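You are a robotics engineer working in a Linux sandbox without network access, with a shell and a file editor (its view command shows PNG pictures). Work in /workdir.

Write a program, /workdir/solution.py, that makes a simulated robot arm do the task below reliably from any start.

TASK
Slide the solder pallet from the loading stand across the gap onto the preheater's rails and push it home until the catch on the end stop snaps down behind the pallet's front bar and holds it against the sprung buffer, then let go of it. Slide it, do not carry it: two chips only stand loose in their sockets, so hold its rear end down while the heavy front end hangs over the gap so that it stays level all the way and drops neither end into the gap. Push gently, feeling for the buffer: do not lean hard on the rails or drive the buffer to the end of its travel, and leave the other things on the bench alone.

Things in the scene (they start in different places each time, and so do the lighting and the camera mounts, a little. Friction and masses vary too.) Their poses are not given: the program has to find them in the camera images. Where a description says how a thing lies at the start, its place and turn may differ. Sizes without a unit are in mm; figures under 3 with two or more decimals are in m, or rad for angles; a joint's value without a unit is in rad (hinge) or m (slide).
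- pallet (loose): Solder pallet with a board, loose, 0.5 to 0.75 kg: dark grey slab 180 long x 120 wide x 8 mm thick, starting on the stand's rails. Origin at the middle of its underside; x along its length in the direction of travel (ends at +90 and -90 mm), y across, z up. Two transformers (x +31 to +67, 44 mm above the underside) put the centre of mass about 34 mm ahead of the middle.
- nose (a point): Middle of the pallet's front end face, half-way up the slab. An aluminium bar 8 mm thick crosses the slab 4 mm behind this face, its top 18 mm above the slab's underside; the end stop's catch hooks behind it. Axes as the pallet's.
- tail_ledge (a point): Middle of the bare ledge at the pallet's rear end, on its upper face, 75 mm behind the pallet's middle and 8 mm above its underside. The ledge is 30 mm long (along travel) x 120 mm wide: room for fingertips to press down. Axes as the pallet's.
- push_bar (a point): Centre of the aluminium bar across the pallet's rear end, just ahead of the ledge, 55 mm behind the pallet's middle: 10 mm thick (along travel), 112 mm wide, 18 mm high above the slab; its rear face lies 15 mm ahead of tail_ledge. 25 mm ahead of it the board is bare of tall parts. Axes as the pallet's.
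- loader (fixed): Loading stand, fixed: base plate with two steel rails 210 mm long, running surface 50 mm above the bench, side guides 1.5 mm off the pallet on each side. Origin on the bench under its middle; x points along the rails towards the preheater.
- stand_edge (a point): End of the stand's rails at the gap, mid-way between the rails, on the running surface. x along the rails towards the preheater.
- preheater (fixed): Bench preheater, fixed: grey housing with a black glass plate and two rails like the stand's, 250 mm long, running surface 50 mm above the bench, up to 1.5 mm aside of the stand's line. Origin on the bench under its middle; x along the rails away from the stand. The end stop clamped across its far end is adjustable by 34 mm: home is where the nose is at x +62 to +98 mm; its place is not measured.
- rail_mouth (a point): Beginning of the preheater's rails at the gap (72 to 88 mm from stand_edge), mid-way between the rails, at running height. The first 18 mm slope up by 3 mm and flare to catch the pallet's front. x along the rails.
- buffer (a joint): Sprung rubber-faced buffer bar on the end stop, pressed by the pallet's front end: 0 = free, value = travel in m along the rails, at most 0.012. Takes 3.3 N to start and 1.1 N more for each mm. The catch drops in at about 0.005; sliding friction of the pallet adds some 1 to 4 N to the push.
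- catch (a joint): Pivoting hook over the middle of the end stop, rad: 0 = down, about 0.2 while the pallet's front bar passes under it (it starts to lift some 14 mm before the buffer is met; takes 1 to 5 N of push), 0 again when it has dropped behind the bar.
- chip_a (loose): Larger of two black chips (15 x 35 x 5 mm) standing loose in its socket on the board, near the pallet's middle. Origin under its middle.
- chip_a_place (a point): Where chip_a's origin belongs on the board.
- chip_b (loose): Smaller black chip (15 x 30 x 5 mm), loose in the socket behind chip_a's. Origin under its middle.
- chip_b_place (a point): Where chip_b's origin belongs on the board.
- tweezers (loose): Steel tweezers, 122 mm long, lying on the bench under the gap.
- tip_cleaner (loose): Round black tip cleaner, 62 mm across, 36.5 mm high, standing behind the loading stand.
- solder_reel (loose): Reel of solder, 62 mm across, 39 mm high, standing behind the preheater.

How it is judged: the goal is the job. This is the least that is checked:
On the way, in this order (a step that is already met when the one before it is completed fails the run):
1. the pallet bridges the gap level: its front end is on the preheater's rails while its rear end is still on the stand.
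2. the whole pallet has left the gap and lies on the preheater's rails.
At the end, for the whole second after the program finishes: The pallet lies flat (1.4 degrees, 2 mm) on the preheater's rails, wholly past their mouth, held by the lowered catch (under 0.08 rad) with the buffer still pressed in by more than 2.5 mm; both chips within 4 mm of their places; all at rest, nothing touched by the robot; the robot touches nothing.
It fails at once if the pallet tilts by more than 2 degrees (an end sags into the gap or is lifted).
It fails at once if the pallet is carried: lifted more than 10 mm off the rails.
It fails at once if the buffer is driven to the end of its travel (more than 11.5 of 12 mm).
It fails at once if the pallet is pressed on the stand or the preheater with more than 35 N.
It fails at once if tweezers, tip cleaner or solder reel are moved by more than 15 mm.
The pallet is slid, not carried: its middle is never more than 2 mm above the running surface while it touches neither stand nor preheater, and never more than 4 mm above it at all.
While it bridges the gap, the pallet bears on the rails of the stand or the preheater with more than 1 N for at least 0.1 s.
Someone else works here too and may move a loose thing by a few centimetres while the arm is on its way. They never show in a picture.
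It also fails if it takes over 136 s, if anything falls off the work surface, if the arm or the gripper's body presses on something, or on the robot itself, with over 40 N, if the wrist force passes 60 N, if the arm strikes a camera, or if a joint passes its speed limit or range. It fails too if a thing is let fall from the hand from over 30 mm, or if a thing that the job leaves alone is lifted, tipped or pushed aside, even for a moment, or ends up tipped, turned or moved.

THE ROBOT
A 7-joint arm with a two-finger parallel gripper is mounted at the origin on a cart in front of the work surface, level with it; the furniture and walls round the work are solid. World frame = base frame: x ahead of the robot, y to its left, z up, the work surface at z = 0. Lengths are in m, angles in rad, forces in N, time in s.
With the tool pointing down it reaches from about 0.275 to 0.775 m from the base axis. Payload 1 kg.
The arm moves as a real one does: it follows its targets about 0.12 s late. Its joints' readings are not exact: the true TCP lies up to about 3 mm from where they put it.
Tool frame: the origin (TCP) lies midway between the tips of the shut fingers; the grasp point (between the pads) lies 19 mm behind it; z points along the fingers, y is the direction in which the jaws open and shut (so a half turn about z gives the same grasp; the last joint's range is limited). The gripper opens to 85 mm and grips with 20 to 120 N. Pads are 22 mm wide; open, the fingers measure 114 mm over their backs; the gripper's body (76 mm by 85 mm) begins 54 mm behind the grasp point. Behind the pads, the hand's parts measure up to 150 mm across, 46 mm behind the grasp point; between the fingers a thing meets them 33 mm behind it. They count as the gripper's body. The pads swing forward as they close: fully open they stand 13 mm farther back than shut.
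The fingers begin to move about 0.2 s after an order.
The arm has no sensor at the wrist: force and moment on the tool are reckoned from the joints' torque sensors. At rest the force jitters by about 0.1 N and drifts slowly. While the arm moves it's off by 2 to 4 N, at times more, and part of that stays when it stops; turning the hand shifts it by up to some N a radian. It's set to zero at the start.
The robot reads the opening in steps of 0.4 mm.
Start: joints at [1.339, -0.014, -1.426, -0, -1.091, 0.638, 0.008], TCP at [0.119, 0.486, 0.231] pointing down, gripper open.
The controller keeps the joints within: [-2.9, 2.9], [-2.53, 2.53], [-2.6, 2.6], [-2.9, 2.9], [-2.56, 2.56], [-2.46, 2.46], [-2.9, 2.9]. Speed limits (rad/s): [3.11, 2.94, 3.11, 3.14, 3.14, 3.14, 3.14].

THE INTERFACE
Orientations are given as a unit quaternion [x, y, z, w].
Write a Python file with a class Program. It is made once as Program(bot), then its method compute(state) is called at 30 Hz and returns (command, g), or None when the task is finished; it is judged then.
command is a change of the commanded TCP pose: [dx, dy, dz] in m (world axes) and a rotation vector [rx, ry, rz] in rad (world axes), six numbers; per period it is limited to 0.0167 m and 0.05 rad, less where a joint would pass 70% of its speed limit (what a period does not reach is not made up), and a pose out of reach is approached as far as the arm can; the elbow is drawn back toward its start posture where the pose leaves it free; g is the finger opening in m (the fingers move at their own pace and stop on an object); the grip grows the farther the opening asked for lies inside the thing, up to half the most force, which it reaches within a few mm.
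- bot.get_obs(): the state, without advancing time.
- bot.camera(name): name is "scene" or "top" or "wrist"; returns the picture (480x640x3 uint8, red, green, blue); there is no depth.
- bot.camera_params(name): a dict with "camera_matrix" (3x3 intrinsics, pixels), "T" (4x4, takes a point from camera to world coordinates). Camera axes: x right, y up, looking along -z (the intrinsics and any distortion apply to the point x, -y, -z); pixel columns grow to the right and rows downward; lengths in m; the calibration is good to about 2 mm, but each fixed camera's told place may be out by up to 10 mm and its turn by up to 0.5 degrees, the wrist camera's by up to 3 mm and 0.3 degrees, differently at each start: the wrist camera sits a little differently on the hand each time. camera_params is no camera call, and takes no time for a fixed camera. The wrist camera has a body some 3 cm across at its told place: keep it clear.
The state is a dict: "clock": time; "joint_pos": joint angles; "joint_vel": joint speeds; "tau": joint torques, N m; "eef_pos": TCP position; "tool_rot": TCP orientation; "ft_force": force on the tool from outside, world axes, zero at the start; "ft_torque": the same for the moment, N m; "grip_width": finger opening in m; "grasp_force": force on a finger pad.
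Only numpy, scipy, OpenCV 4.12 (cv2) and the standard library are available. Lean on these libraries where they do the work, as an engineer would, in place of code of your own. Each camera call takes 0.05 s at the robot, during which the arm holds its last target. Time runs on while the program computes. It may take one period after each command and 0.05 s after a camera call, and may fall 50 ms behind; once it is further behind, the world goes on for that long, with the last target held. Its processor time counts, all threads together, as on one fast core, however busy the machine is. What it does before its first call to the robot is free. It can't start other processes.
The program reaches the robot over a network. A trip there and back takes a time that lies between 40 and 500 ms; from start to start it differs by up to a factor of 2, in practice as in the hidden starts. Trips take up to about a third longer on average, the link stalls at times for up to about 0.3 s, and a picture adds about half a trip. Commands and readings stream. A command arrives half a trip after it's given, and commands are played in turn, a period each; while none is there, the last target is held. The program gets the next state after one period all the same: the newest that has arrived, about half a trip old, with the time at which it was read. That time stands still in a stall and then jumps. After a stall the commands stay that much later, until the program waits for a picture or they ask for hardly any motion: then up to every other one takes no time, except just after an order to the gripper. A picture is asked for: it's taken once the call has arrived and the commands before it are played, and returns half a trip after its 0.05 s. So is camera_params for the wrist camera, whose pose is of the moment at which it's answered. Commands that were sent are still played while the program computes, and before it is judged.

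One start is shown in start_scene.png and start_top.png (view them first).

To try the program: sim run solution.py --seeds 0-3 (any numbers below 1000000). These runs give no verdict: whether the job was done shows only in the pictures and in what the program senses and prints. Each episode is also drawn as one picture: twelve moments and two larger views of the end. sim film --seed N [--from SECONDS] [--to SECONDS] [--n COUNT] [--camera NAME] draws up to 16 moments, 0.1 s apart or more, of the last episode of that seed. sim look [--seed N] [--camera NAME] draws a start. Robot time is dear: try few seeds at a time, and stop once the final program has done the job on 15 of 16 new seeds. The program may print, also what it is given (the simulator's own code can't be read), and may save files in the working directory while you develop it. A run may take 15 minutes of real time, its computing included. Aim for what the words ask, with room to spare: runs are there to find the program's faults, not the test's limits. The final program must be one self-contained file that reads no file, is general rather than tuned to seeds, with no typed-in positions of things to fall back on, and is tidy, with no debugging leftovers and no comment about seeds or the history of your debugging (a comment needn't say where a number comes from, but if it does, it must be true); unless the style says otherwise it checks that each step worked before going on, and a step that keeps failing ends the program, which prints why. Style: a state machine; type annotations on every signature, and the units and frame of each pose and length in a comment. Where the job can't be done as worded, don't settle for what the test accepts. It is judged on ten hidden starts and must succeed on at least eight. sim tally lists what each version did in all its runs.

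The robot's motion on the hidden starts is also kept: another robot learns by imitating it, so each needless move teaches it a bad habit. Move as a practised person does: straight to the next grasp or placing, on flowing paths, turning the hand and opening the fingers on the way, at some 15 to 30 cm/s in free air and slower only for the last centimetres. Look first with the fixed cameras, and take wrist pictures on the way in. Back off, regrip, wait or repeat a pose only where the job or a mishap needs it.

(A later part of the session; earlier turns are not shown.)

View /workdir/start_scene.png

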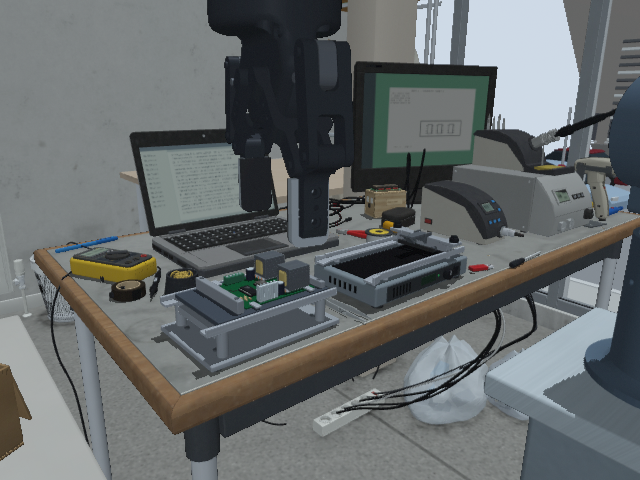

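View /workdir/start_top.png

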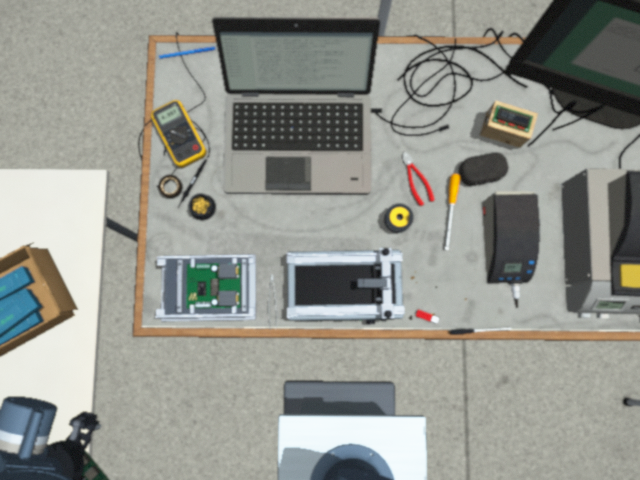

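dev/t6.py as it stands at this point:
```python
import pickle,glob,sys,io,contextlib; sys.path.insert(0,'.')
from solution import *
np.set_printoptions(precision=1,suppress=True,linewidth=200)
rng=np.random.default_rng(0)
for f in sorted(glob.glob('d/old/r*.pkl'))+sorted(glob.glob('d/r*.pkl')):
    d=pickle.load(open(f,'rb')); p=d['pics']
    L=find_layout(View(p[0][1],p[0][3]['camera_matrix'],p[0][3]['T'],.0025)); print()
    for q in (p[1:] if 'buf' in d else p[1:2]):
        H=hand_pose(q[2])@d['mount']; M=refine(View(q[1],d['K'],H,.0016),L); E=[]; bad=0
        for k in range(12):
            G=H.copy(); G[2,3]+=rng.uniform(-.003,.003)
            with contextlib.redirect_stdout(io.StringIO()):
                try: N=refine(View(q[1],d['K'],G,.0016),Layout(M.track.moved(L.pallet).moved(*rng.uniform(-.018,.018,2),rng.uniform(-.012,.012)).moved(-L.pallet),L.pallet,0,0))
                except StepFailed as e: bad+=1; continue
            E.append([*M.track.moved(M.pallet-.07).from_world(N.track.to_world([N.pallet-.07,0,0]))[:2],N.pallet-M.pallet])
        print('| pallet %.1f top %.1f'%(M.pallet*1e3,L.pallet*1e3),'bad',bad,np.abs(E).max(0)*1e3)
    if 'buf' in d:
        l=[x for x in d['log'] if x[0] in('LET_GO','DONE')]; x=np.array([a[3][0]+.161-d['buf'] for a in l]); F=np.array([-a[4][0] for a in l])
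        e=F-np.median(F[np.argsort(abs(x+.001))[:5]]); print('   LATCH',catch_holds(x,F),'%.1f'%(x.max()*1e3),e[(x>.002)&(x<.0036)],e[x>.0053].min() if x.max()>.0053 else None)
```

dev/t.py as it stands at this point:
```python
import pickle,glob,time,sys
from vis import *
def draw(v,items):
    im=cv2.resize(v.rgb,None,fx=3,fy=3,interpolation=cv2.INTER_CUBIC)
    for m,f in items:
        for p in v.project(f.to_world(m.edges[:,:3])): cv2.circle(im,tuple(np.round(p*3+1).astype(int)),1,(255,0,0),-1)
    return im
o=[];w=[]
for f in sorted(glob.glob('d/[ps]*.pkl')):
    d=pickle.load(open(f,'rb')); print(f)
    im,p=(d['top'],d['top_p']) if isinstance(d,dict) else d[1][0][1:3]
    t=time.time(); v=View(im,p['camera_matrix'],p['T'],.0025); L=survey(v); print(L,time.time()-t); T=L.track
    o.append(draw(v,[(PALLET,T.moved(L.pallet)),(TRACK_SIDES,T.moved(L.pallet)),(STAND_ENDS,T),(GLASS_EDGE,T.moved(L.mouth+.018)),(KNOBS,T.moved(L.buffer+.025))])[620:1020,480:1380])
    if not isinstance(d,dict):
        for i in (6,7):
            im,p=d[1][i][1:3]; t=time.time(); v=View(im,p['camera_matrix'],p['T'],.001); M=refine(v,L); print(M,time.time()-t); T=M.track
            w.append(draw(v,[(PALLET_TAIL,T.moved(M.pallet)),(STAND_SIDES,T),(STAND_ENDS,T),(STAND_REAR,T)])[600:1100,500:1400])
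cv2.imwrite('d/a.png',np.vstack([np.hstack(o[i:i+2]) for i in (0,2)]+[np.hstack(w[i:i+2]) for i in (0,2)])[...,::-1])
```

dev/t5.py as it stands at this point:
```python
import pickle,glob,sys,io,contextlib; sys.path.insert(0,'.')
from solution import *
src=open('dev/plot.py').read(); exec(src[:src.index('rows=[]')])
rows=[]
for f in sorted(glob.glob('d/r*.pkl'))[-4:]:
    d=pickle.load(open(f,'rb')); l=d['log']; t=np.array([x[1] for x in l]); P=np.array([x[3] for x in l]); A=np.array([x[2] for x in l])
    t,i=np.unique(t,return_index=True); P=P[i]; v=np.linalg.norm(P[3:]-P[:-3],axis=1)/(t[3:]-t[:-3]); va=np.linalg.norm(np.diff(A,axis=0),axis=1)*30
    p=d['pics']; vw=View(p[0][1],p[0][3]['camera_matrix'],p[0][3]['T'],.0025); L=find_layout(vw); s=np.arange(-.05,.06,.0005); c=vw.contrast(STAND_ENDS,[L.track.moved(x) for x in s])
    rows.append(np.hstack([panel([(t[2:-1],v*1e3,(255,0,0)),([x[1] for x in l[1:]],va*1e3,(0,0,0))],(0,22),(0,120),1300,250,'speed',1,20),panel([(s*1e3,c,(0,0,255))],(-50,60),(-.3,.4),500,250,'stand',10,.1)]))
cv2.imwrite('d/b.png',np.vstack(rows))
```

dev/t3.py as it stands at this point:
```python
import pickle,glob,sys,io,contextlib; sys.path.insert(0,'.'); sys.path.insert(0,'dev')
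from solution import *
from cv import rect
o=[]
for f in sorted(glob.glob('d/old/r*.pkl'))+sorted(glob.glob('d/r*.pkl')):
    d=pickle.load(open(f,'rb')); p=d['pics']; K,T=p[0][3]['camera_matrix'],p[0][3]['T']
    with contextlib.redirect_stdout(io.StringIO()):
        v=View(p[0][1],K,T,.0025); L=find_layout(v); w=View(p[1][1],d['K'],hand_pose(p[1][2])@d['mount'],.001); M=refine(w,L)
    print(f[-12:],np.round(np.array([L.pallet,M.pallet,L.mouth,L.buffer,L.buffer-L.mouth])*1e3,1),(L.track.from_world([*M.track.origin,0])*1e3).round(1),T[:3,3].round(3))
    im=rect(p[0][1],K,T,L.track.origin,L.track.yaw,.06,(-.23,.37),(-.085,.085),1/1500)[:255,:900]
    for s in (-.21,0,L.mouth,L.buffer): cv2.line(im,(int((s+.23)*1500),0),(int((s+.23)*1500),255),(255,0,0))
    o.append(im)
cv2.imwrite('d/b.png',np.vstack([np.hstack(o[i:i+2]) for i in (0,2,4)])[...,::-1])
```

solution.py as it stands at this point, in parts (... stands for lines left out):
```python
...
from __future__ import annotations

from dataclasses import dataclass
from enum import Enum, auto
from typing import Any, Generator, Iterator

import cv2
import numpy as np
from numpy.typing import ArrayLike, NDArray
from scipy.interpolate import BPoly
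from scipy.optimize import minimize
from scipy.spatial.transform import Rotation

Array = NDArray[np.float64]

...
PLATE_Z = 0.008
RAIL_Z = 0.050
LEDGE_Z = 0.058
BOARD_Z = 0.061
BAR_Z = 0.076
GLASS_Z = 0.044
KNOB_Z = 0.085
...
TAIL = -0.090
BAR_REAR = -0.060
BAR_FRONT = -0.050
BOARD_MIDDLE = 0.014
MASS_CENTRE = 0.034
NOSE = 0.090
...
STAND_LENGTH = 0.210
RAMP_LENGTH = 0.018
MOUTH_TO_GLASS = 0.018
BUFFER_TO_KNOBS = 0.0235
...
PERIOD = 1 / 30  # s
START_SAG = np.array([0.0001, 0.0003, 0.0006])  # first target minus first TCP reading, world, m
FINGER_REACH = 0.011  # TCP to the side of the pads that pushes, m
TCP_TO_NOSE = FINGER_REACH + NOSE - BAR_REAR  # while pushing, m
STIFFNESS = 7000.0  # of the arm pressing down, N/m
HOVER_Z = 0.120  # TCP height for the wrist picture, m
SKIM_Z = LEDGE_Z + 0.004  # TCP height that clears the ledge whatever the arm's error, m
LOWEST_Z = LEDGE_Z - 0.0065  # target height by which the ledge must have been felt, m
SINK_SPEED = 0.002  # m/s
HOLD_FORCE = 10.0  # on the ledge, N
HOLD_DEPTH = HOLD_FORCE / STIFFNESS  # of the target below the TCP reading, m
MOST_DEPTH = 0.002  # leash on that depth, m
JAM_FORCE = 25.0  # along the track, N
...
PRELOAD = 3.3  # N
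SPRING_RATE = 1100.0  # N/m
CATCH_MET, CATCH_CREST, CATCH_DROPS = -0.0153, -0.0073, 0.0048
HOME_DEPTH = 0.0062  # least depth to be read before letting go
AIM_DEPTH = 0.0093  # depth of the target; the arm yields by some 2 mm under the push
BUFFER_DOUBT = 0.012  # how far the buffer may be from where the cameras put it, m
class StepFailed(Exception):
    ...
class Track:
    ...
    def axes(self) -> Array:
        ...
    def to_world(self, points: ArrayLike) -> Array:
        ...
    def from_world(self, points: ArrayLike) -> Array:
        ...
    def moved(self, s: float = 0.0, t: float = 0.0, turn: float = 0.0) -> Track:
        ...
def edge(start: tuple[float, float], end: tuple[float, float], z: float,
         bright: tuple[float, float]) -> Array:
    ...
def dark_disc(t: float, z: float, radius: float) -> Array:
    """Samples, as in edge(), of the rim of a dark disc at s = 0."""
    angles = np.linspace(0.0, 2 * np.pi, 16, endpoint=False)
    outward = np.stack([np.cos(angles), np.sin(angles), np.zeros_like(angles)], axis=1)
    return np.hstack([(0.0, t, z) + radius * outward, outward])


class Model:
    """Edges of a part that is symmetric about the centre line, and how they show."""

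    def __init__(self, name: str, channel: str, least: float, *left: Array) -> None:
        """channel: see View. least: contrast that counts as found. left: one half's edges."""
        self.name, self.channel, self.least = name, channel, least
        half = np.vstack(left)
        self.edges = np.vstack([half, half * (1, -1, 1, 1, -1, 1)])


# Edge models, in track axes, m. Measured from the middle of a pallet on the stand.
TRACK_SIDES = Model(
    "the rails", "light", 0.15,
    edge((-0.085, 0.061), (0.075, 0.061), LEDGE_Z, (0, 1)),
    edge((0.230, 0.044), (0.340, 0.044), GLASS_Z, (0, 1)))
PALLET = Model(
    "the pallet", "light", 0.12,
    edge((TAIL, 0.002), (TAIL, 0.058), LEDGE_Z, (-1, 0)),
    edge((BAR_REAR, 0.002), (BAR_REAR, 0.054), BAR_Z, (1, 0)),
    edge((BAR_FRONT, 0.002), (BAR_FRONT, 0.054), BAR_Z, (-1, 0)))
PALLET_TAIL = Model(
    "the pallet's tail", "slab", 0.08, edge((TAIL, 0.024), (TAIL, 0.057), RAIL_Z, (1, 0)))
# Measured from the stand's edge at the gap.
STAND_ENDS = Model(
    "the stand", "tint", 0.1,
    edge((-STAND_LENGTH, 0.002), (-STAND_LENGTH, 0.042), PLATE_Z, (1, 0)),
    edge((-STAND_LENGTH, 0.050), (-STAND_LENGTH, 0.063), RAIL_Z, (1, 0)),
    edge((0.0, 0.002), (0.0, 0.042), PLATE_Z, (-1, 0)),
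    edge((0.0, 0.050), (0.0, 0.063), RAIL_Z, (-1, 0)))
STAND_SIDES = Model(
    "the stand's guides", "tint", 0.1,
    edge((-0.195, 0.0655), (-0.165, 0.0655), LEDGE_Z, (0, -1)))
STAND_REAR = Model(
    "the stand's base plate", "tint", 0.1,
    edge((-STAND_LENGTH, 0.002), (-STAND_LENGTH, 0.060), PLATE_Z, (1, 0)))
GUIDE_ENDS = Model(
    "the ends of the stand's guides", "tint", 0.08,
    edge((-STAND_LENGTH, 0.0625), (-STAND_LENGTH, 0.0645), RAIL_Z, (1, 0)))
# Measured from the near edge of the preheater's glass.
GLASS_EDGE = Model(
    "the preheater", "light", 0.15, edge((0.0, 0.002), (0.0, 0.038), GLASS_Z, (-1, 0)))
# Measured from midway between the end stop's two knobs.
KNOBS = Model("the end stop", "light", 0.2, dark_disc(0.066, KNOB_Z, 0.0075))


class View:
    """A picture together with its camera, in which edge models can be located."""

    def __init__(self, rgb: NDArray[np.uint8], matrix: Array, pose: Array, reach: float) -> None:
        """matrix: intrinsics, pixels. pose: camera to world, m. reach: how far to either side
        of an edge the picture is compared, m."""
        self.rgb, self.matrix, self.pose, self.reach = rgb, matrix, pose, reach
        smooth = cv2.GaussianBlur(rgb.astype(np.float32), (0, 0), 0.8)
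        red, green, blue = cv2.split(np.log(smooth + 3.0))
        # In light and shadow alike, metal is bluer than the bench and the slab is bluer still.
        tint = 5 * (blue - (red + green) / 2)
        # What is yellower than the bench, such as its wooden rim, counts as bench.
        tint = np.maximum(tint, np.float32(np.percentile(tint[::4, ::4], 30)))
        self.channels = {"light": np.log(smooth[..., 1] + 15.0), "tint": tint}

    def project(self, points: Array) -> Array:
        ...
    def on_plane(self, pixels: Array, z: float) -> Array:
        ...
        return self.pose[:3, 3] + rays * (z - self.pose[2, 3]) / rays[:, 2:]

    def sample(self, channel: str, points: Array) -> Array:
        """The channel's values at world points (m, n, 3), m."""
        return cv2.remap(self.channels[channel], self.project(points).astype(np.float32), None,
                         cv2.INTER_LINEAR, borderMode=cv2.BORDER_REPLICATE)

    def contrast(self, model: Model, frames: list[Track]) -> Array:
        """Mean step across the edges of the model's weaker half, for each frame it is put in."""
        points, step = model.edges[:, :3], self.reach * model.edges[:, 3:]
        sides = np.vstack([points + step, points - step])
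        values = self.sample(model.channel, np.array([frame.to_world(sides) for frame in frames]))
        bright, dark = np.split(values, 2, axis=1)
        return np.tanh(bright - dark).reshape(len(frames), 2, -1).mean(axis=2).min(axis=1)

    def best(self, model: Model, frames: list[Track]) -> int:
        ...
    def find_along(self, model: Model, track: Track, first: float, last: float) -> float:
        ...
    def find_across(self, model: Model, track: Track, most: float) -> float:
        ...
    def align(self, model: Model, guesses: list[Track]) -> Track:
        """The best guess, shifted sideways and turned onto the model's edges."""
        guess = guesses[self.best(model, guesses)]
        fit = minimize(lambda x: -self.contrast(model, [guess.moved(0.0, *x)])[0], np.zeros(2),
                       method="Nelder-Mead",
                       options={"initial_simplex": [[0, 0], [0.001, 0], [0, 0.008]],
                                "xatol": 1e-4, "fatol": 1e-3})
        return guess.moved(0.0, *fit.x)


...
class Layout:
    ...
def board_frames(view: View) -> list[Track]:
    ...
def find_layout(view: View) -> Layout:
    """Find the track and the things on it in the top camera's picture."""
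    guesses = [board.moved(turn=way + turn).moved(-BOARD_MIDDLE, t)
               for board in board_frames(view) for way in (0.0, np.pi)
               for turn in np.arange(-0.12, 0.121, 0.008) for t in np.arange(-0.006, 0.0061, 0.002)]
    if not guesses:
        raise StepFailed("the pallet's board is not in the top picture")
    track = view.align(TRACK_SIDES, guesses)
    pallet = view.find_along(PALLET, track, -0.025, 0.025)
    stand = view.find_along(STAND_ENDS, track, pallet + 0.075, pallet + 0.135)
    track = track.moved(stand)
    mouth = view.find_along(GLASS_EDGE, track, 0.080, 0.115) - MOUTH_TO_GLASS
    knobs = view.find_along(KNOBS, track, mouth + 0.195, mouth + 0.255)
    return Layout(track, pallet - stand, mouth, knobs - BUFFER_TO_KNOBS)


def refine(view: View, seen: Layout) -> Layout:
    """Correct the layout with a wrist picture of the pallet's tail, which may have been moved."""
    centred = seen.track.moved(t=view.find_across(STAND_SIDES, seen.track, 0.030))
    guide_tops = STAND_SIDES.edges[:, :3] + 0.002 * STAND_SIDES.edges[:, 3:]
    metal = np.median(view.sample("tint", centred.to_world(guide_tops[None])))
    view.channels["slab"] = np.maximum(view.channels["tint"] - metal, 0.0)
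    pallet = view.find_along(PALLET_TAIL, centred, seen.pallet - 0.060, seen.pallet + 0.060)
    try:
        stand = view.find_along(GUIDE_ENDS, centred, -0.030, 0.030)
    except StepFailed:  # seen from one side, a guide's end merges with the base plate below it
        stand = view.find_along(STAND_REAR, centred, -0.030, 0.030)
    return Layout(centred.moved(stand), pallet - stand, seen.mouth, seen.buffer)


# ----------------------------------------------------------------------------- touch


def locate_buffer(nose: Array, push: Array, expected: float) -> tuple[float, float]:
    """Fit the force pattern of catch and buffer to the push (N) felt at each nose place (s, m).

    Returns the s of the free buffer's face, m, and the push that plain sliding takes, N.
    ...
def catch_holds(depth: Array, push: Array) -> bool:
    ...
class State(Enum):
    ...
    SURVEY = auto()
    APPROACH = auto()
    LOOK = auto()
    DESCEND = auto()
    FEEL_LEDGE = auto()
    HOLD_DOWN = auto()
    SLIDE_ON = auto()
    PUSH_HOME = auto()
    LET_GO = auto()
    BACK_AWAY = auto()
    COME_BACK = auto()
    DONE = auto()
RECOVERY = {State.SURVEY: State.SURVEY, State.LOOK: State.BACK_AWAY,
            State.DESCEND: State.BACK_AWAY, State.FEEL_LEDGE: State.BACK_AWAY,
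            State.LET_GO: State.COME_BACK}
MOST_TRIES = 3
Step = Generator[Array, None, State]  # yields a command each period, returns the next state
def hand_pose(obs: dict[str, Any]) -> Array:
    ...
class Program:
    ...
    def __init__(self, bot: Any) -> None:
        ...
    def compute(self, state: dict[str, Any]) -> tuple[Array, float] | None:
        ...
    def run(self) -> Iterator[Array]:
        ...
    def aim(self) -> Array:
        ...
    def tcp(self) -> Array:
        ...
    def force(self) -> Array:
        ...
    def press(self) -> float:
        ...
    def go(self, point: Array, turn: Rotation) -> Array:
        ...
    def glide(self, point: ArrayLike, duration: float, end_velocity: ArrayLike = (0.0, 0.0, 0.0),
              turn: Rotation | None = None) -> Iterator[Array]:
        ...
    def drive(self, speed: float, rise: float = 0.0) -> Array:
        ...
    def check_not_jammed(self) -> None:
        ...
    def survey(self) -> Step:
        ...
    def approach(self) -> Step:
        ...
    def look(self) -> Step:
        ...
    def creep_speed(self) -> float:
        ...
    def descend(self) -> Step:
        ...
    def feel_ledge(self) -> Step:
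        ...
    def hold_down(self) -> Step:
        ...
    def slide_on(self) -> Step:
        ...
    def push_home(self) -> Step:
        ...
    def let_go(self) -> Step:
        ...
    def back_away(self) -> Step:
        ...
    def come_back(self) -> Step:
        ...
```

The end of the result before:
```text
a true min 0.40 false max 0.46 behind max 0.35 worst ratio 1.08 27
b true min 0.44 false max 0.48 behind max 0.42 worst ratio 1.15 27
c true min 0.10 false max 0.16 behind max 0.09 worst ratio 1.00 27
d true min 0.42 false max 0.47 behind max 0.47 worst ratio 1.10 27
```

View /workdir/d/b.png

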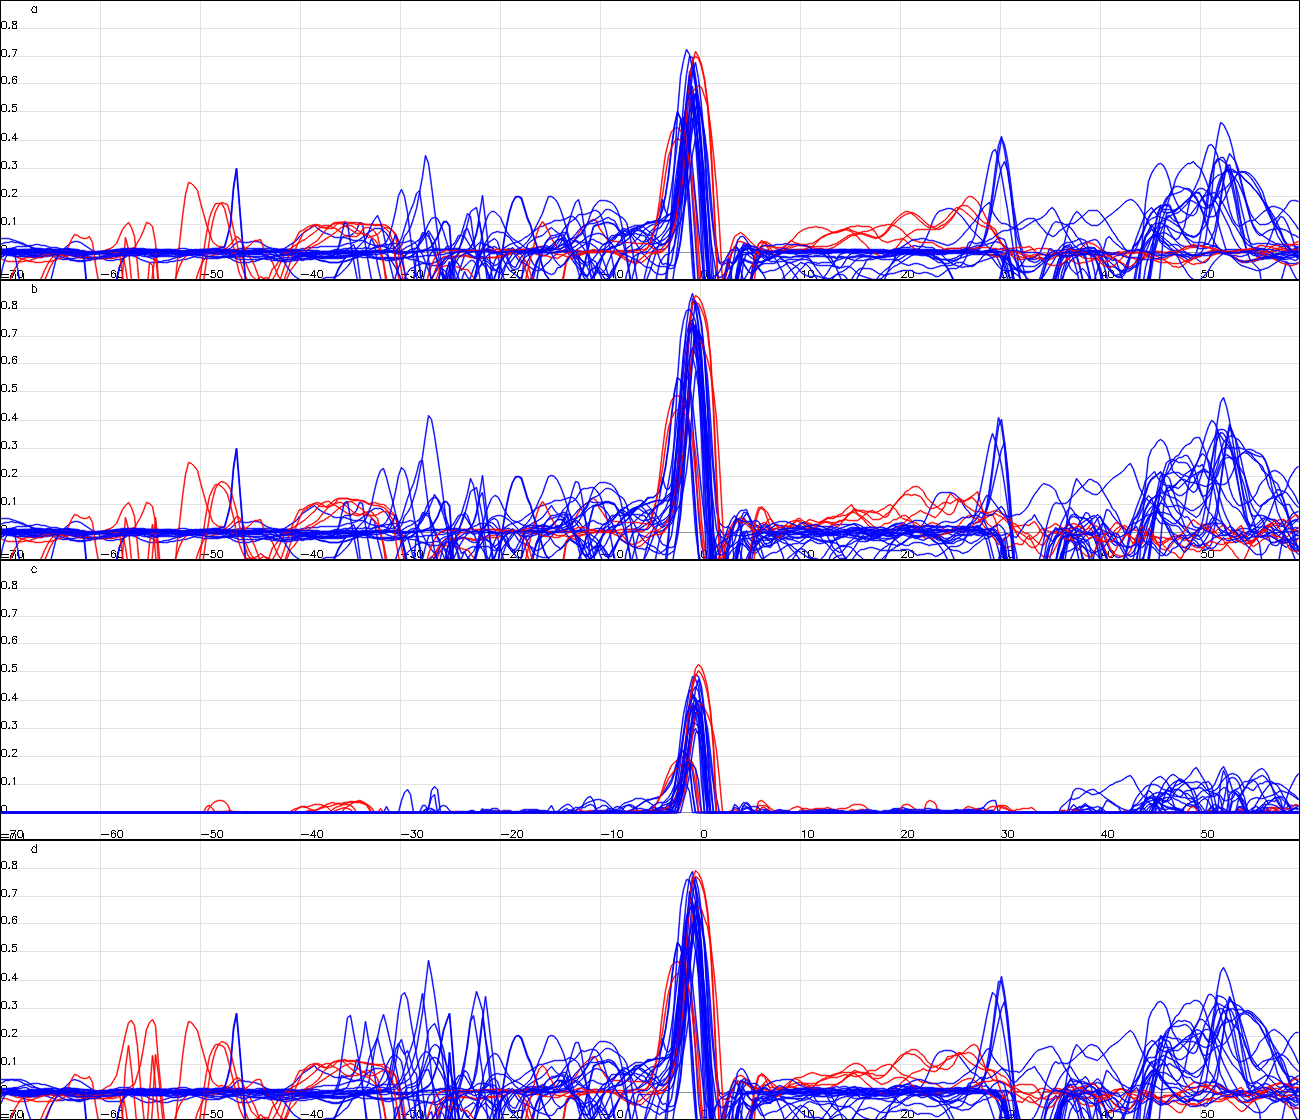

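```bash
cd /workdir; cat > dev/t9.py <<'E'
import pickle,glob,sys; sys.path.insert(0,'.')
from solution import *
src=open('dev/plot.py').read(); exec(src[:src.index('rows=[]')])
S={k:[] for k in 'abc'}
for f in sorted(glob.glob('d/old/r*.pkl'))+sorted(glob.glob('d/r*.pkl')):
    d=pickle.load(open(f,'rb')); p=d['pics']
    L=find_layout(View(p[0][1],p[0][3]['camera_matrix'],p[0][3]['T'],.0025))
    for i,q in enumerate(p[1:] if 'buf' in d else p[1:2]):
        v=View(q[1],d['K'],hand_pose(q[2])@d['mount'],.0016); M=refine(v,L); s=np.arange(-.07,.06,.0003)
        x0=M.pallet+(.0252 if '6798' in f else 0); P=np.array([M.track.moved(x0+x).to_world(PALLET_TAIL.edges[:,:3]) for x in s])
        g=M.track.to_world((STAND_SIDES.edges[:, :3] - 0.005 * STAND_SIDES.edges[:, 3:])[None])
        li=v.sample('light',P); ti=v.sample('tint',P); t0=np.median(v.sample('tint',g)); l0=np.percentile(v.channels['light'],80)
        for k,y in zip('abc',(l0-li,ti-t0,(ti-t0)+l0-li)):
            S[k].append((s*1e3,np.median(y,1),(0,0,255) if i else (255,0,0)))
cv2.imwrite('d/b.png',np.vstack([panel(S[k],(-70,60),yr,1300,380,k,10,.2) for k,yr in zip('abc',[(-.5,2),(-.2,1.2),(-.5,2.8)])]))
E
python3 dev/t9.py
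```

View /workdir/d/b.png

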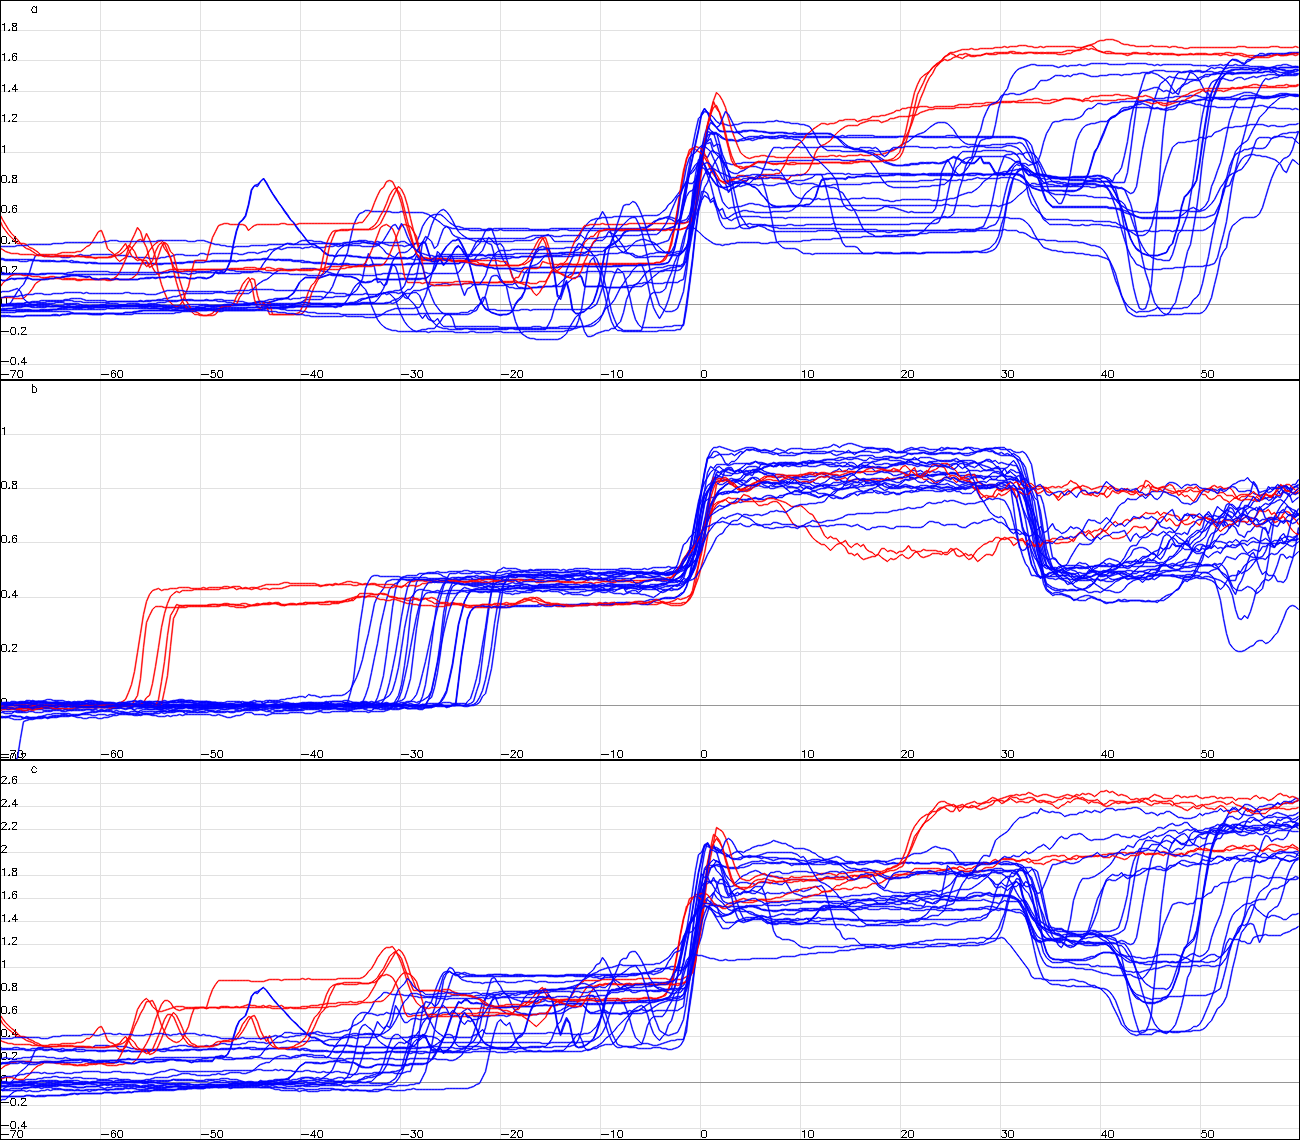

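```bash
cd /workdir; cat > dev/edit9.py <<'E'
s=open('solution.py').read()
def rep(a,b):
    global s
    assert s.count(a)==1,(a,s.count(a)); s=s.replace(a,b)
rep('''PALLET_TAIL = Model(
    "the pallet's tail", "slab", 0.08, edge((TAIL, 0.024), (TAIL, 0.057), RAIL_Z, (1, 0)))
''','')
a=s.index("    guide_tops = "); b=s.index("    try:\n        stand")
s=s[:a]+"    pallet = find_tail(view, centred, seen.pallet + TAIL) - TAIL\n"+s[b:]
rep('''def refine(''','''def find_tail(view: View, track: Track, expected: float) -> float:
    """The s, m, of the pallet's rear end: where, coming from behind, the slab's tint begins."""
    beside_guides = STAND_SIDES.edges[:, :3] - 0.005 * STAND_SIDES.edges[:, 3:]
    bench = np.median(view.sample("tint", track.to_world(beside_guides.reshape(2, -1, 3))), axis=1).max()
    places = expected + np.arange(-0.060, 0.060, 0.0004)
    across = np.outer((1, -1), np.linspace(0.024, 0.057, 16)).ravel()  # either side of the fingers
    grid = np.stack(np.broadcast_arrays(places[:, None], across, RAIL_Z), axis=-1)
    tint = np.median(view.sample("tint", track.to_world(grid)), axis=1) - bench
    slab = sliding_window_view(tint > SLAB_TINT, 10).all(axis=1)
    if slab[0] or not slab.any():
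        raise StepFailed("cannot see the pallet's tail")
    return float(places[slab.argmax()])


def refine(''')
rep("from numpy.typing","from numpy.lib.stride_tricks import sliding_window_view\nfrom numpy.typing")
rep('''

class View:''','''
SLAB_TINT = 0.58  # above the bench's tint; metal shows about 0.45 and the slab about 0.8


class View:''')
rep('''        fit = minimize(lambda x: -self.contrast(model, [guess.moved(0.0, *x)])[0], np.zeros(2),
                       method="Nelder-Mead",
''','''
        def misfit(shift_and_turn: Array) -> float:
            return -self.contrast(model, [guess.moved(0.0, *shift_and_turn)])[0]

        fit = minimize(misfit, np.zeros(2), method="Nelder-Mead",
''')
rep("np.percentile(tint[::4, ::4], 30)","np.percentile(tint[::4, ::4], 30)")
rep("# What is yellower than the bench, such as its wooden rim, counts as bench.","# A floor on the tint keeps the bench's yellow wooden rim from making strong edges.")
open('solution.py','w').write(s)
E
python3 dev/edit9.py; python3 dev/t6.py | grep -v '^$' | cut -c1-120
```

```text
| pallet -94.3 top -94.5 bad 0 [0.9 0.6 0.6]
| pallet -97.8 top -97.0 bad 0 [0.9 0.6 0.4]
| pallet -101.7 top -104.5 bad 0 [0.9 0.4 0.6]
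   LATCH True 7.2 [-0.4 -0.4 -0.5] 5.853805086380692
| pallet -96.6 top -98.0 bad 0 [1.2 0.9 0.7]
   LATCH True 8.1 [-0.4 -0.4] 8.072919040285697
| pallet -108.3 top -110.0 bad 0 [1.1 0.3 1. ]
   LATCH False 19.0 [0.5 0. ] 0.3492881313700198
| pallet -97.8 top -97.5 bad 0 [1.5 0.5 1.2]
   LATCH True 8.2 [-0.2] 6.312774754231168
| pallet -108.3 top -110.0 bad 0 [1.  0.4 0.5]
   LATCH True 8.5 [0.5] 6.96977692522074
| pallet -102.0 top -104.5 bad 0 [1.  0.7 0.5]
   LATCH True 7.6 [0.3 0.2 0.3] 8.095081134415192
| pallet -108.6 top -112.0 bad 0 [1.  0.4 1.2]
   LATCH True 7.6 [-0.1] 8.165828065483442
| pallet -104.9 top -107.5 bad 0 [1.1 0.3 0.5]
   LATCH True 7.2 [-0.5 -0.2 -0.2 -0.2] 6.847839568288841
| pallet -106.7 top -111.0 bad 0 [2.7 0.6 2.5]
| pallet -78.2 top -111.0 bad 0 [1.4 0.8 1.3]
   LATCH False 4.0 [11.  11.3 11.4 11.5  1.8  1.6  1.2  0.8] None
| pallet -105.8 top -110.0 bad 0 [1.3 0.7 0.8]
| pallet -76.0 top -110.0 bad 6 [1.4 0.4 0.7]
| pallet -74.1 top -110.0 bad 0 [1.1 1.3 0.8]
   LATCH False 4.0 [11.5 11.6  2.6  2.2  1.3] None
| pallet -106.8 top -111.0 bad 0 [21.2  0.6 21.6]
| pallet -75.2 top -111.0 bad 0 [1.5 0.7 1. ]
   LATCH False 8.6 [11.1 11.6  2.2  1.8  1.4 -0.3 -0.2] 8.146840724029762
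| pallet -106.2 top -110.0 bad 0 [1.2 0.5 0.6]
| pallet -75.6 top -110.0 bad 5 [1.4 0.4 1.1]
   LATCH True 7.6 [11.4  0.3  0.4  0.4] 6.380903904166416
| pallet -95.8 top -95.5 bad 0 [1.  0.3 0.7]
   LATCH True 7.6 [0.  0.3] 6.151009250640775
| pallet -98.4 top -100.5 bad 0 [1.1 0.5 0.8]
   LATCH True 8.2 [-0.1  0.  -0.1] 6.981121965495309
| pallet -98.5 top -99.5 bad 0 [0.9 0.5 0.7]
   LATCH True 8.3 [ 0.  -0.1 -0.3] 7.984558077881451
| pallet -106.3 top -111.0 bad 5 [15.   5.7 13.9]
   LATCH True 7.6 [-0.4 -0.2] 6.897869168969936
| pallet -100.7 top -101.5 bad 0 [1.3 0.7 5.1]
   LATCH True 7.7 [-0.8 -0.7] 7.853919622812719
| pallet -99.4 top -102.0 bad 0 [1.4 0.7 0.9]
   LATCH True 8.2 [ 0.1 -0.2] 6.987654563695277
| pallet -105.1 top -108.5 bad 0 [1.6 1.1 1.4]
   LATCH True 7.9 [0.6 0.5] 7.252656979848647
| pallet -109.7 top -111.5 bad 0 [1.  0.8 0.6]
   LATCH True 8.1 [-0.1  0.1  0.2] 6.823587202322124
```

```bash
cd /workdir; cat > dev/t10.py <<'E'
import pickle,glob,sys; sys.path.insert(0,'.')
from solution import *
np.set_printoptions(precision=2,suppress=True,linewidth=200)
for f in sorted(glob.glob('d/old/r*.pkl'))+sorted(glob.glob('d/r*.pkl')):
    d=pickle.load(open(f,'rb')); p=d['pics']
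    L=find_layout(View(p[0][1],p[0][3]['camera_matrix'],p[0][3]['T'],.0025))
    for i,q in enumerate(p[1:] if 'buf' in d else p[1:2]):
        v=View(q[1],d['K'],hand_pose(q[2])@d['mount'],.0016); M=refine(v,L); T=M.track
        def lv(s0,s1,t0,t1,z): 
            return np.median(v.sample('tint',T.to_world(np.array([[[a,sg*b,z] for a in np.linspace(s0,s1,6) for b in np.linspace(t0,t1,6)] for sg in (1,-1)]))),axis=1)
        b=lv(-.195,-.165,.0705,.0705,.058); x=M.pallet-.09
        ts=np.arange(.060,.072,.0002); E=[]
        for sg in (1,-1):
            pr=v.sample('tint',T.to_world(np.array([[[a,sg*t,.058] for a in np.linspace(-.195,-.175,8)] for t in ts]))).mean(1); E.append(ts[np.argmin(pr[8:]-pr[:-8])+4]*1e3)
        print(f[-12:],i,'bench',b,'plate',lv(x-.008,x-.004,.024,.045,.05)-b.max(),'slab',lv(x+.002,x+.006,.024,.057,.05)-b.max(),'sides %.2f ends %.2f'%(v.contrast(STAND_SIDES,[T])[0],v.contrast(GUIDE_ENDS,[T])[0]),'half width %.1f'%np.mean(E))
E
python3 dev/t10.py
```

```text
5687.632.pkl 0 bench [-0.14 -0.12] plate [0.47 0.47] slab [0.87 0.89] sides 0.43 ends 0.37 half width 65.7
5688.173.pkl 0 bench [-0.24 -0.24] plate [0.49 0.48] slab [0.94 0.95] sides 0.38 ends 0.35 half width 65.1
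6287.072.pkl 0 bench [-0.26 -0.26] plate [0.44 0.45] slab [0.81 0.79] sides 0.39 ends 0.33 half width 65.6
6287.532.pkl 0 bench [-0.36 -0.36] plate [0.48 0.48] slab [0.81 0.87] sides 0.39 ends 0.27 half width 65.5
6288.123.pkl 0 bench [-0.3  -0.33] plate [0.46 0.47] slab [0.85 0.85] sides 0.39 ends 0.38 half width 64.7
6288.445.pkl 0 bench [-0.2  -0.19] plate [0.46 0.47] slab [0.81 0.75] sides 0.45 ends 0.29 half width 64.6
6454.343.pkl 0 bench [-0.3  -0.32] plate [0.47 0.47] slab [0.85 0.84] sides 0.35 ends 0.38 half width 64.8
6455.183.pkl 0 bench [-0.25 -0.27] plate [0.43 0.45] slab [0.79 0.78] sides 0.39 ends 0.26 half width 65.7
6458.197.pkl 0 bench [-0.18 -0.18] plate [0.51 0.5 ] slab [0.92 0.94] sides 0.44 ends 0.30 half width 66.0
6459.804.pkl 0 bench [-0.22 -0.21] plate [0.44 0.45] slab [0.83 0.84] sides 0.30 ends 0.28 half width 65.6
6548.712.pkl 0 bench [-0.22 -0.22] plate [0.45 0.45] slab [0.77 0.74] sides 0.42 ends 0.32 half width 65.6
6548.712.pkl 1 bench [-0.21 -0.21] plate [0.45 0.45] slab [0.62 0.75] sides 0.39 ends 0.35 half width 64.9
6551.041.pkl 0 bench [-0.3 -0.3] plate [0.38 0.37] slab [0.82 0.84] sides 0.40 ends 0.43 half width 65.3
6551.041.pkl 1 bench [-0.3 -0.3] plate [0.37 0.37] slab [0.82 0.82] sides 0.10 ends 0.38 half width 63.5
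6551.041.pkl 2 bench [-0.3 -0.3] plate [0.39 0.38] slab [0.81 0.82] sides 0.41 ends 0.37 half width 65.7
6723.723.pkl 0 bench [-0.22 -0.21] plate [0.44 0.45] slab [0.76 0.72] sides 0.42 ends 0.33 half width 65.5
6723.723.pkl 1 bench [-0.21 -0.21] plate [0.46 0.46] slab [0.67 0.75] sides 0.40 ends 0.36 half width 64.9
6723.764.pkl 0 bench [-0.3 -0.3] plate [0.37 0.37] slab [0.83 0.82] sides 0.40 ends 0.43 half width 65.3
6723.764.pkl 1 bench [-0.3 -0.3] plate [0.37 0.38] slab [0.83 0.81] sides 0.13 ends 0.38 half width 63.6
6793.393.pkl 0 bench [-0.22 -0.22] plate [0.48 0.48] slab [0.89 0.83] sides 0.36 ends 0.42 half width 64.6
6796.877.pkl 0 bench [-0.2  -0.17] plate [0.45 0.46] slab [0.86 0.87] sides 0.29 ends 0.29 half width 65.7
6797.166.pkl 0 bench [-0.33 -0.31] plate [0.45 0.45] slab [0.79 0.79] sides 0.32 ends 0.21 half width 65.5
6798.782.pkl 0 bench [-0.1  -0.33] plate [0.43 0.41] slab [0.62 0.71] sides 0.15 ends 0.17 half width 67.8
6843.254.pkl 0 bench [-0.11 -0.14] plate [0.42 0.39] slab [0.73 0.58] sides 0.40 ends 0.20 half width 65.7
6843.439.pkl 0 bench [-0.17 -0.17] plate [0.43 0.44] slab [0.68 0.69] sides 0.30 ends 0.07 half width 65.6
6843.763.pkl 0 bench [-0.18 -0.19] plate [0.5  0.49] slab [0.84 0.89] sides 0.26 ends 0.18 half width 65.6
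6844.181.pkl 0 bench [-0.16 -0.18] plate [0.48 0.48] slab [0.94 0.9 ] sides 0.42 ends 0.40 half width 65.2
```

```bash
cd /workdir; cat > dev/edit10.py <<'E'
s=open('solution.py').read()
def rep(a,b):
    global s
    assert s.count(a)==1,(a,s.count(a)); s=s.replace(a,b)
a=s.index("def find_tail("); b=s.index("# ----------------------------------------------------------------------------- touch")
s=s[:a]+'''def strips(places: Array, inner: float, outer: float, z: float) -> Array:
    """Track points (len(places), n, 3), m: at each s, both sides from t = inner to outer."""
    across = np.outer((1, -1), np.linspace(inner, outer, 16)).ravel()
    return np.stack(np.broadcast_arrays(places[:, None], across, z), axis=-1)


def find_tail(view: View, track: Track, expected: float) -> float:
    """The s, m, of the pallet's rear end: where, coming from behind, the slab's tint begins."""
    def tint_at(places: Array, z: float) -> Array:
        """Tint at each s, m, either side of the fingers."""
        return np.median(view.sample("tint", track.to_world(strips(places, 0.024, 0.057, z))), axis=1)

    metal = min(tint_at(np.array([0.005 - STAND_LENGTH]), PLATE_Z)[0], MOST_METAL_TINT)
    places = expected + np.arange(-0.060, 0.060, 0.0004)
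    slab = sliding_window_view(tint_at(places, RAIL_Z) > metal + SLAB_TINT, 10).all(axis=1)
    if slab[0] or not slab.any():
        raise StepFailed("cannot see the pallet's tail")
    return float(places[slab.argmax()])


def refine(view: View, seen: Layout) -> Layout:
    """Correct the layout with a wrist picture of the pallet's tail, which may have been moved."""
    view.zero_tint(seen.track.to_world(strips(np.linspace(-0.24, -0.18, 16), 0.072, 0.092, RAIL_Z)))
    centred = seen.track.moved(t=view.find_across(STAND_SIDES, seen.track, 0.030))
    try:
        stand = view.find_along(GUIDE_ENDS, centred, -0.030, 0.030)
    except StepFailed:  # seen from one side, a guide's end merges with the base plate below it
        stand = view.find_along(STAND_REAR, centred, -0.030, 0.030)
    track = centred.moved(stand)
    return Layout(track, find_tail(view, track, seen.pallet + TAIL) - TAIL, seen.mouth, seen.buffer)


'''+s[b:]
rep("SLAB_TINT = 0.58  # above the bench's tint; metal shows about 0.45 and the slab about 0.8","MOST_METAL_TINT = 0.5  # above the bench's\nSLAB_TINT = 0.1  # least by which the slab's tint lies above the metal's")
rep('''        # A floor on the tint keeps the bench's yellow wooden rim from making strong edges.
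        tint = np.maximum(tint, np.float32(np.percentile(tint[::4, ::4], 30)))
''','')
rep('''    def contrast(self''','''    def zero_tint(self, bench: Array) -> None:
        """Measure the tint from that of the bench, which most of these world points (m) show.

        Anything yellower, such as the bench's wooden rim, then makes no edge.
        """
        level = np.float32(np.percentile(self.sample("tint", bench), 60))
        self.channels["tint"] = np.maximum(self.channels["tint"] - level, 0.0)

    def contrast(self''')
rep('''    stand = view.find_along(STAND_ENDS''','''    view.zero_tint(track.to_world(strips(pallet + np.linspace(0.130, 0.155, 8), 0.0, 0.060, RAIL_Z)))
    stand = view.find_along(STAND_ENDS''')
open('solution.py','w').write(s)
E
python3 dev/edit10.py; sed -i 's/range(12)/range(30)/' dev/t6.py; python3 dev/t6.py | grep pallet | cut -c1-120;  python3 dev/t10.py | cut -c1-130
```

```text
| pallet -94.5 top -94.5 bad 1 [0.8 0.6 0.8]
| pallet -97.4 top -97.0 bad 0 [1.1 0.6 0.8]
| pallet -102.1 top -104.5 bad 1 [1.  0.6 0.8]
| pallet -96.8 top -98.0 bad 0 [1.4 0.7 0.8]
| pallet -108.4 top -110.0 bad 0 [1.1 0.8 0.8]
| pallet -97.9 top -97.5 bad 0 [21.   0.9 17.2]
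| pallet -108.4 top -110.0 bad 0 [1.2 0.6 0.8]
| pallet -102.1 top -104.5 bad 0 [0.9 0.6 0.4]
| pallet -108.8 top -112.0 bad 1 [1.1 0.6 1.2]
| pallet -105.5 top -107.5 bad 0 [1.4 0.5 0.8]
| pallet -107.4 top -111.0 bad 0 [1.2 0.5 0.8]
| pallet -79.0 top -111.0 bad 0 [1.9 0.9 1.6]
| pallet -106.8 top -110.0 bad 0 [1.3 1.  0.8]
| pallet -76.4 top -110.0 bad 10 [1.5 0.5 1.2]
| pallet -74.8 top -110.0 bad 0 [1.8 0.6 1.2]
| pallet -107.4 top -111.0 bad 0 [1.3 0.5 0.8]
| pallet -77.0 top -111.0 bad 0 [1.4 0.8 1.6]
| pallet -106.8 top -110.0 bad 0 [1.3 0.8 0.8]
| pallet -76.0 top -110.0 bad 12 [1.2 0.7 0.8]
| pallet -95.9 top -95.5 bad 0 [1.4 0.4 1.2]
| pallet -98.9 top -100.5 bad 1 [1.1 0.9 0.8]
| pallet -98.7 top -99.5 bad 0 [0.9 0.5 0.8]
| pallet -107.4 top -111.0 bad 10 [1.5 0.8 0.4]
| pallet -101.5 top -101.5 bad 0 [4.5 1.  1.6]
| pallet -99.6 top -102.0 bad 0 [1.1 0.9 1.6]
| pallet -104.9 top -108.5 bad 7 [1.6 1.5 2. ]
| pallet -109.5 top -111.5 bad 0 [0.8 0.7 0.4]
5687.632.pkl 0 bench [0.   0.01] plate [0.47 0.47] slab [0.87 0.89] sides 0.42 ends 0.37 half width 65.7
5688.173.pkl 0 bench [0. 0.] plate [0.48 0.47] slab [0.92 0.93] sides 0.37 ends 0.34 half width 65.1
6287.072.pkl 0 bench [0. 0.] plate [0.43 0.44] slab [0.79 0.78] sides 0.38 ends 0.32 half width 65.6
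6287.532.pkl 0 bench [0. 0.] plate [0.47 0.48] slab [0.8  0.86] sides 0.39 ends 0.27 half width 65.4
6288.123.pkl 0 bench [0. 0.] plate [0.46 0.47] slab [0.85 0.85] sides 0.36 ends 0.39 half width 64.8
6288.445.pkl 0 bench [0. 0.] plate [0.46 0.46] slab [0.81 0.74] sides 0.45 ends 0.29 half width 64.6
6454.343.pkl 0 bench [0. 0.] plate [0.46 0.47] slab [0.85 0.83] sides 0.34 ends 0.38 half width 64.7
6455.183.pkl 0 bench [0. 0.] plate [0.42 0.44] slab [0.78 0.77] sides 0.38 ends 0.26 half width 65.7
6458.197.pkl 0 bench [0. 0.] plate [0.5  0.49] slab [0.91 0.92] sides 0.43 ends 0.30 half width 66.0
6459.804.pkl 0 bench [0. 0.] plate [0.44 0.44] slab [0.83 0.83] sides 0.29 ends 0.27 half width 65.6
6548.712.pkl 0 bench [0. 0.] plate [0.44 0.44] slab [0.75 0.72] sides 0.41 ends 0.31 half width 65.6
6548.712.pkl 1 bench [0.01 0.  ] plate [0.45 0.45] slab [0.59 0.74] sides 0.39 ends 0.34 half width 64.8
6551.041.pkl 0 bench [0.01 0.01] plate [0.48 0.48] slab [0.93 0.93] sides 0.48 ends 0.47 half width 65.5
6551.041.pkl 1 bench [0.   0.01] plate [0.48 0.48] slab [0.93 0.93] sides 0.20 ends 0.45 half width 63.7
6551.041.pkl 2 bench [0.01 0.  ] plate [0.5  0.49] slab [0.93 0.93] sides 0.48 ends 0.40 half width 65.9
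6723.723.pkl 0 bench [0. 0.] plate [0.44 0.45] slab [0.75 0.73] sides 0.41 ends 0.32 half width 65.5
6723.723.pkl 1 bench [0.   0.01] plate [0.45 0.45] slab [0.56 0.74] sides 0.39 ends 0.34 half width 64.9
6723.764.pkl 0 bench [0. 0.] plate [0.48 0.48] slab [0.94 0.93] sides 0.48 ends 0.47 half width 65.4
6723.764.pkl 1 bench [0.   0.01] plate [0.48 0.48] slab [0.93 0.91] sides 0.23 ends 0.45 half width 63.8
6793.393.pkl 0 bench [0. 0.] plate [0.48 0.48] slab [0.88 0.83] sides 0.34 ends 0.42 half width 64.5
6796.877.pkl 0 bench [0. 0.] plate [0.46 0.46] slab [0.86 0.87] sides 0.28 ends 0.26 half width 65.7
6797.166.pkl 0 bench [0.   0.01] plate [0.45 0.45] slab [0.79 0.79] sides 0.32 ends 0.21 half width 65.4
6798.782.pkl 0 bench [0.04 0.  ] plate [0.43 0.41] slab [0.61 0.69] sides 0.15 ends 0.17 half width 65.4
6843.254.pkl 0 bench [0.02 0.  ] plate [0.42 0.39] slab [0.73 0.55] sides 0.40 ends 0.20 half width 65.7
6843.439.pkl 0 bench [0. 0.] plate [0.43 0.44] slab [0.67 0.69] sides 0.30 ends 0.07 half width 65.6
6843.763.pkl 0 bench [0. 0.] plate [0.48 0.47] slab [0.82 0.86] sides 0.25 ends 0.18 half width 65.6
6844.181.pkl 0 bench [0.01 0.  ] plate [0.48 0.48] slab [0.94 0.91] sides 0.42 ends 0.40 half width 65.2
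```

```bash
cd /workdir; cat > dev/t11.py <<'E'
import pickle,glob,sys; sys.path.insert(0,'.')
from solution import *
np.set_printoptions(precision=1,suppress=True,linewidth=200)
rng=np.random.default_rng(1); n=0
for f in sorted(glob.glob('d/old/r*.pkl'))+sorted(glob.glob('d/r*.pkl')):
    d=pickle.load(open(f,'rb')); p=d['pics']
    L=find_layout(View(p[0][1],p[0][3]['camera_matrix'],p[0][3]['T'],.0025))
    for i,q in enumerate(p[1:] if 'buf' in d else p[1:2]):
        if i==1 and ('6551' in f or '6723.764' in f): continue
        H=hand_pose(q[2])@d['mount']; M=refine(View(q[1],d['K'],H,.0016),L)
        for k in range(30):
            G=H.copy(); dz=rng.uniform(-.003,.003); G[2,3]+=dz; u=np.r_[rng.uniform(-.018,.018,2),rng.uniform(-.012,.012)]; n+=1
            v=View(q[1],d['K'],G,.0016)
            try: N=refine(v,Layout(M.track.moved(L.pallet).moved(*u).moved(-L.pallet),L.pallet,0,0))
            except StepFailed as e: print(f[-12:],i,e,round(dz*1e3,1),u*1e3); continue
            e=np.r_[M.track.moved(M.pallet-.07).from_world(N.track.to_world([N.pallet-.07,0,0]))[:2],M.track.from_world([*N.track.origin,0])[0]]*1e3
            if abs(e).max()>3: print(f[-12:],i,'ERR tail,lat,stand',e,round(dz*1e3,1),u*1e3,v.contrast(GUIDE_ENDS,[N.track]).round(2)*100)
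print(n)
E
python3 dev/t11.py
```

```text
6455.183.pkl 0 cannot see the stand's guides (contrast 0.04) 2.0 [15.6 16.6 -2.6]
6458.197.pkl 0 cannot see the stand's guides (contrast 0.04) 0.7 [ 4.6 18.   2.4]
6458.197.pkl 0 cannot see the stand's guides (contrast 0.07) 2.3 [ 5.6 15.  -3.5]
6459.804.pkl 0 cannot see the stand's guides (contrast 0.05) 2.3 [14.3 17.6 -4. ]
6796.877.pkl 0 cannot see the stand's guides (contrast 0.01) -2.7 [-1.5 15.7  1. ]
6796.877.pkl 0 cannot see the stand's guides (contrast 0.00) -1.4 [ 6.3 17.7 -3.6]
6796.877.pkl 0 cannot see the stand's guides (contrast 0.00) -1.9 [13.  14.7  5.4]
6796.877.pkl 0 cannot see the stand's guides (contrast 0.00) 0.3 [17.8 15.4 -0.1]
6798.782.pkl 0 cannot see the stand's guides (contrast 0.05) -0.3 [ 15.5 -16.1   5.4]
6798.782.pkl 0 cannot see the stand's guides (contrast 0.05) 1.9 [ 14.3 -16.3  -5. ]
6798.782.pkl 0 cannot see the stand's guides (contrast 0.06) -1.5 [14.7  3.6 -9. ]
6798.782.pkl 0 cannot see the stand's guides (contrast 0.06) -1.1 [13.9 -1.6  6.4]
6798.782.pkl 0 cannot see the stand's guides (contrast 0.02) 0.5 [ -3.5 -14.8   8.6]
6798.782.pkl 0 cannot see the stand's guides (contrast 0.06) -1.1 [14.3 -5.6 -4. ]
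6798.782.pkl 0 cannot see the stand's guides (contrast 0.06) -2.0 [ 9.6 15.1 -8.1]
6798.782.pkl 0 cannot see the stand's guides (contrast 0.05) -2.7 [11.4  2.4 -6.1]
6798.782.pkl 0 cannot see the stand's guides (contrast 0.04) -2.7 [  1.8 -12.5   9.6]
6798.782.pkl 0 cannot see the stand's guides (contrast 0.08) 2.4 [ 8.5 17.4 -4.7]
6798.782.pkl 0 cannot see the stand's guides (contrast 0.09) -2.3 [ 5.2 -9.2  4.7]
6843.254.pkl 0 ERR tail,lat,stand [-3.2  0.1 -4. ] 2.9 [ 14.9 -18.  -11.2] [11.]
6843.254.pkl 0 ERR tail,lat,stand [-0.3 -0.3 -4. ] 2.7 [ 2.1 11.5 -7.5] [10.]
6843.254.pkl 0 ERR tail,lat,stand [-24.   -0.7  -4.4] 1.4 [-11.2   2.5 -10.2] [11.]
6843.254.pkl 0 ERR tail,lat,stand [-2.9 -0.8 -4.2] 2.2 [-5.1  6.2 -8.8] [11.]
6843.763.pkl 0 cannot see the stand's guides (contrast 0.05) 0.1 [ 11.5  16.9 -10.1]
6843.763.pkl 0 cannot see the stand's guides (contrast 0.08) 2.0 [15.4  6.  -1.5]
6843.763.pkl 0 cannot see the stand's guides (contrast 0.06) -1.3 [15.8 13.2 -5.9]
6843.763.pkl 0 cannot see the stand's guides (contrast 0.07) -2.2 [ 14.3 -10.5  10.1]
6843.763.pkl 0 cannot see the stand's guides (contrast 0.06) -1.5 [  6.5  12.1 -11.7]
6843.763.pkl 0 cannot see the stand's guides (contrast 0.09) -1.4 [14.5  2.9 -7.9]
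750
```

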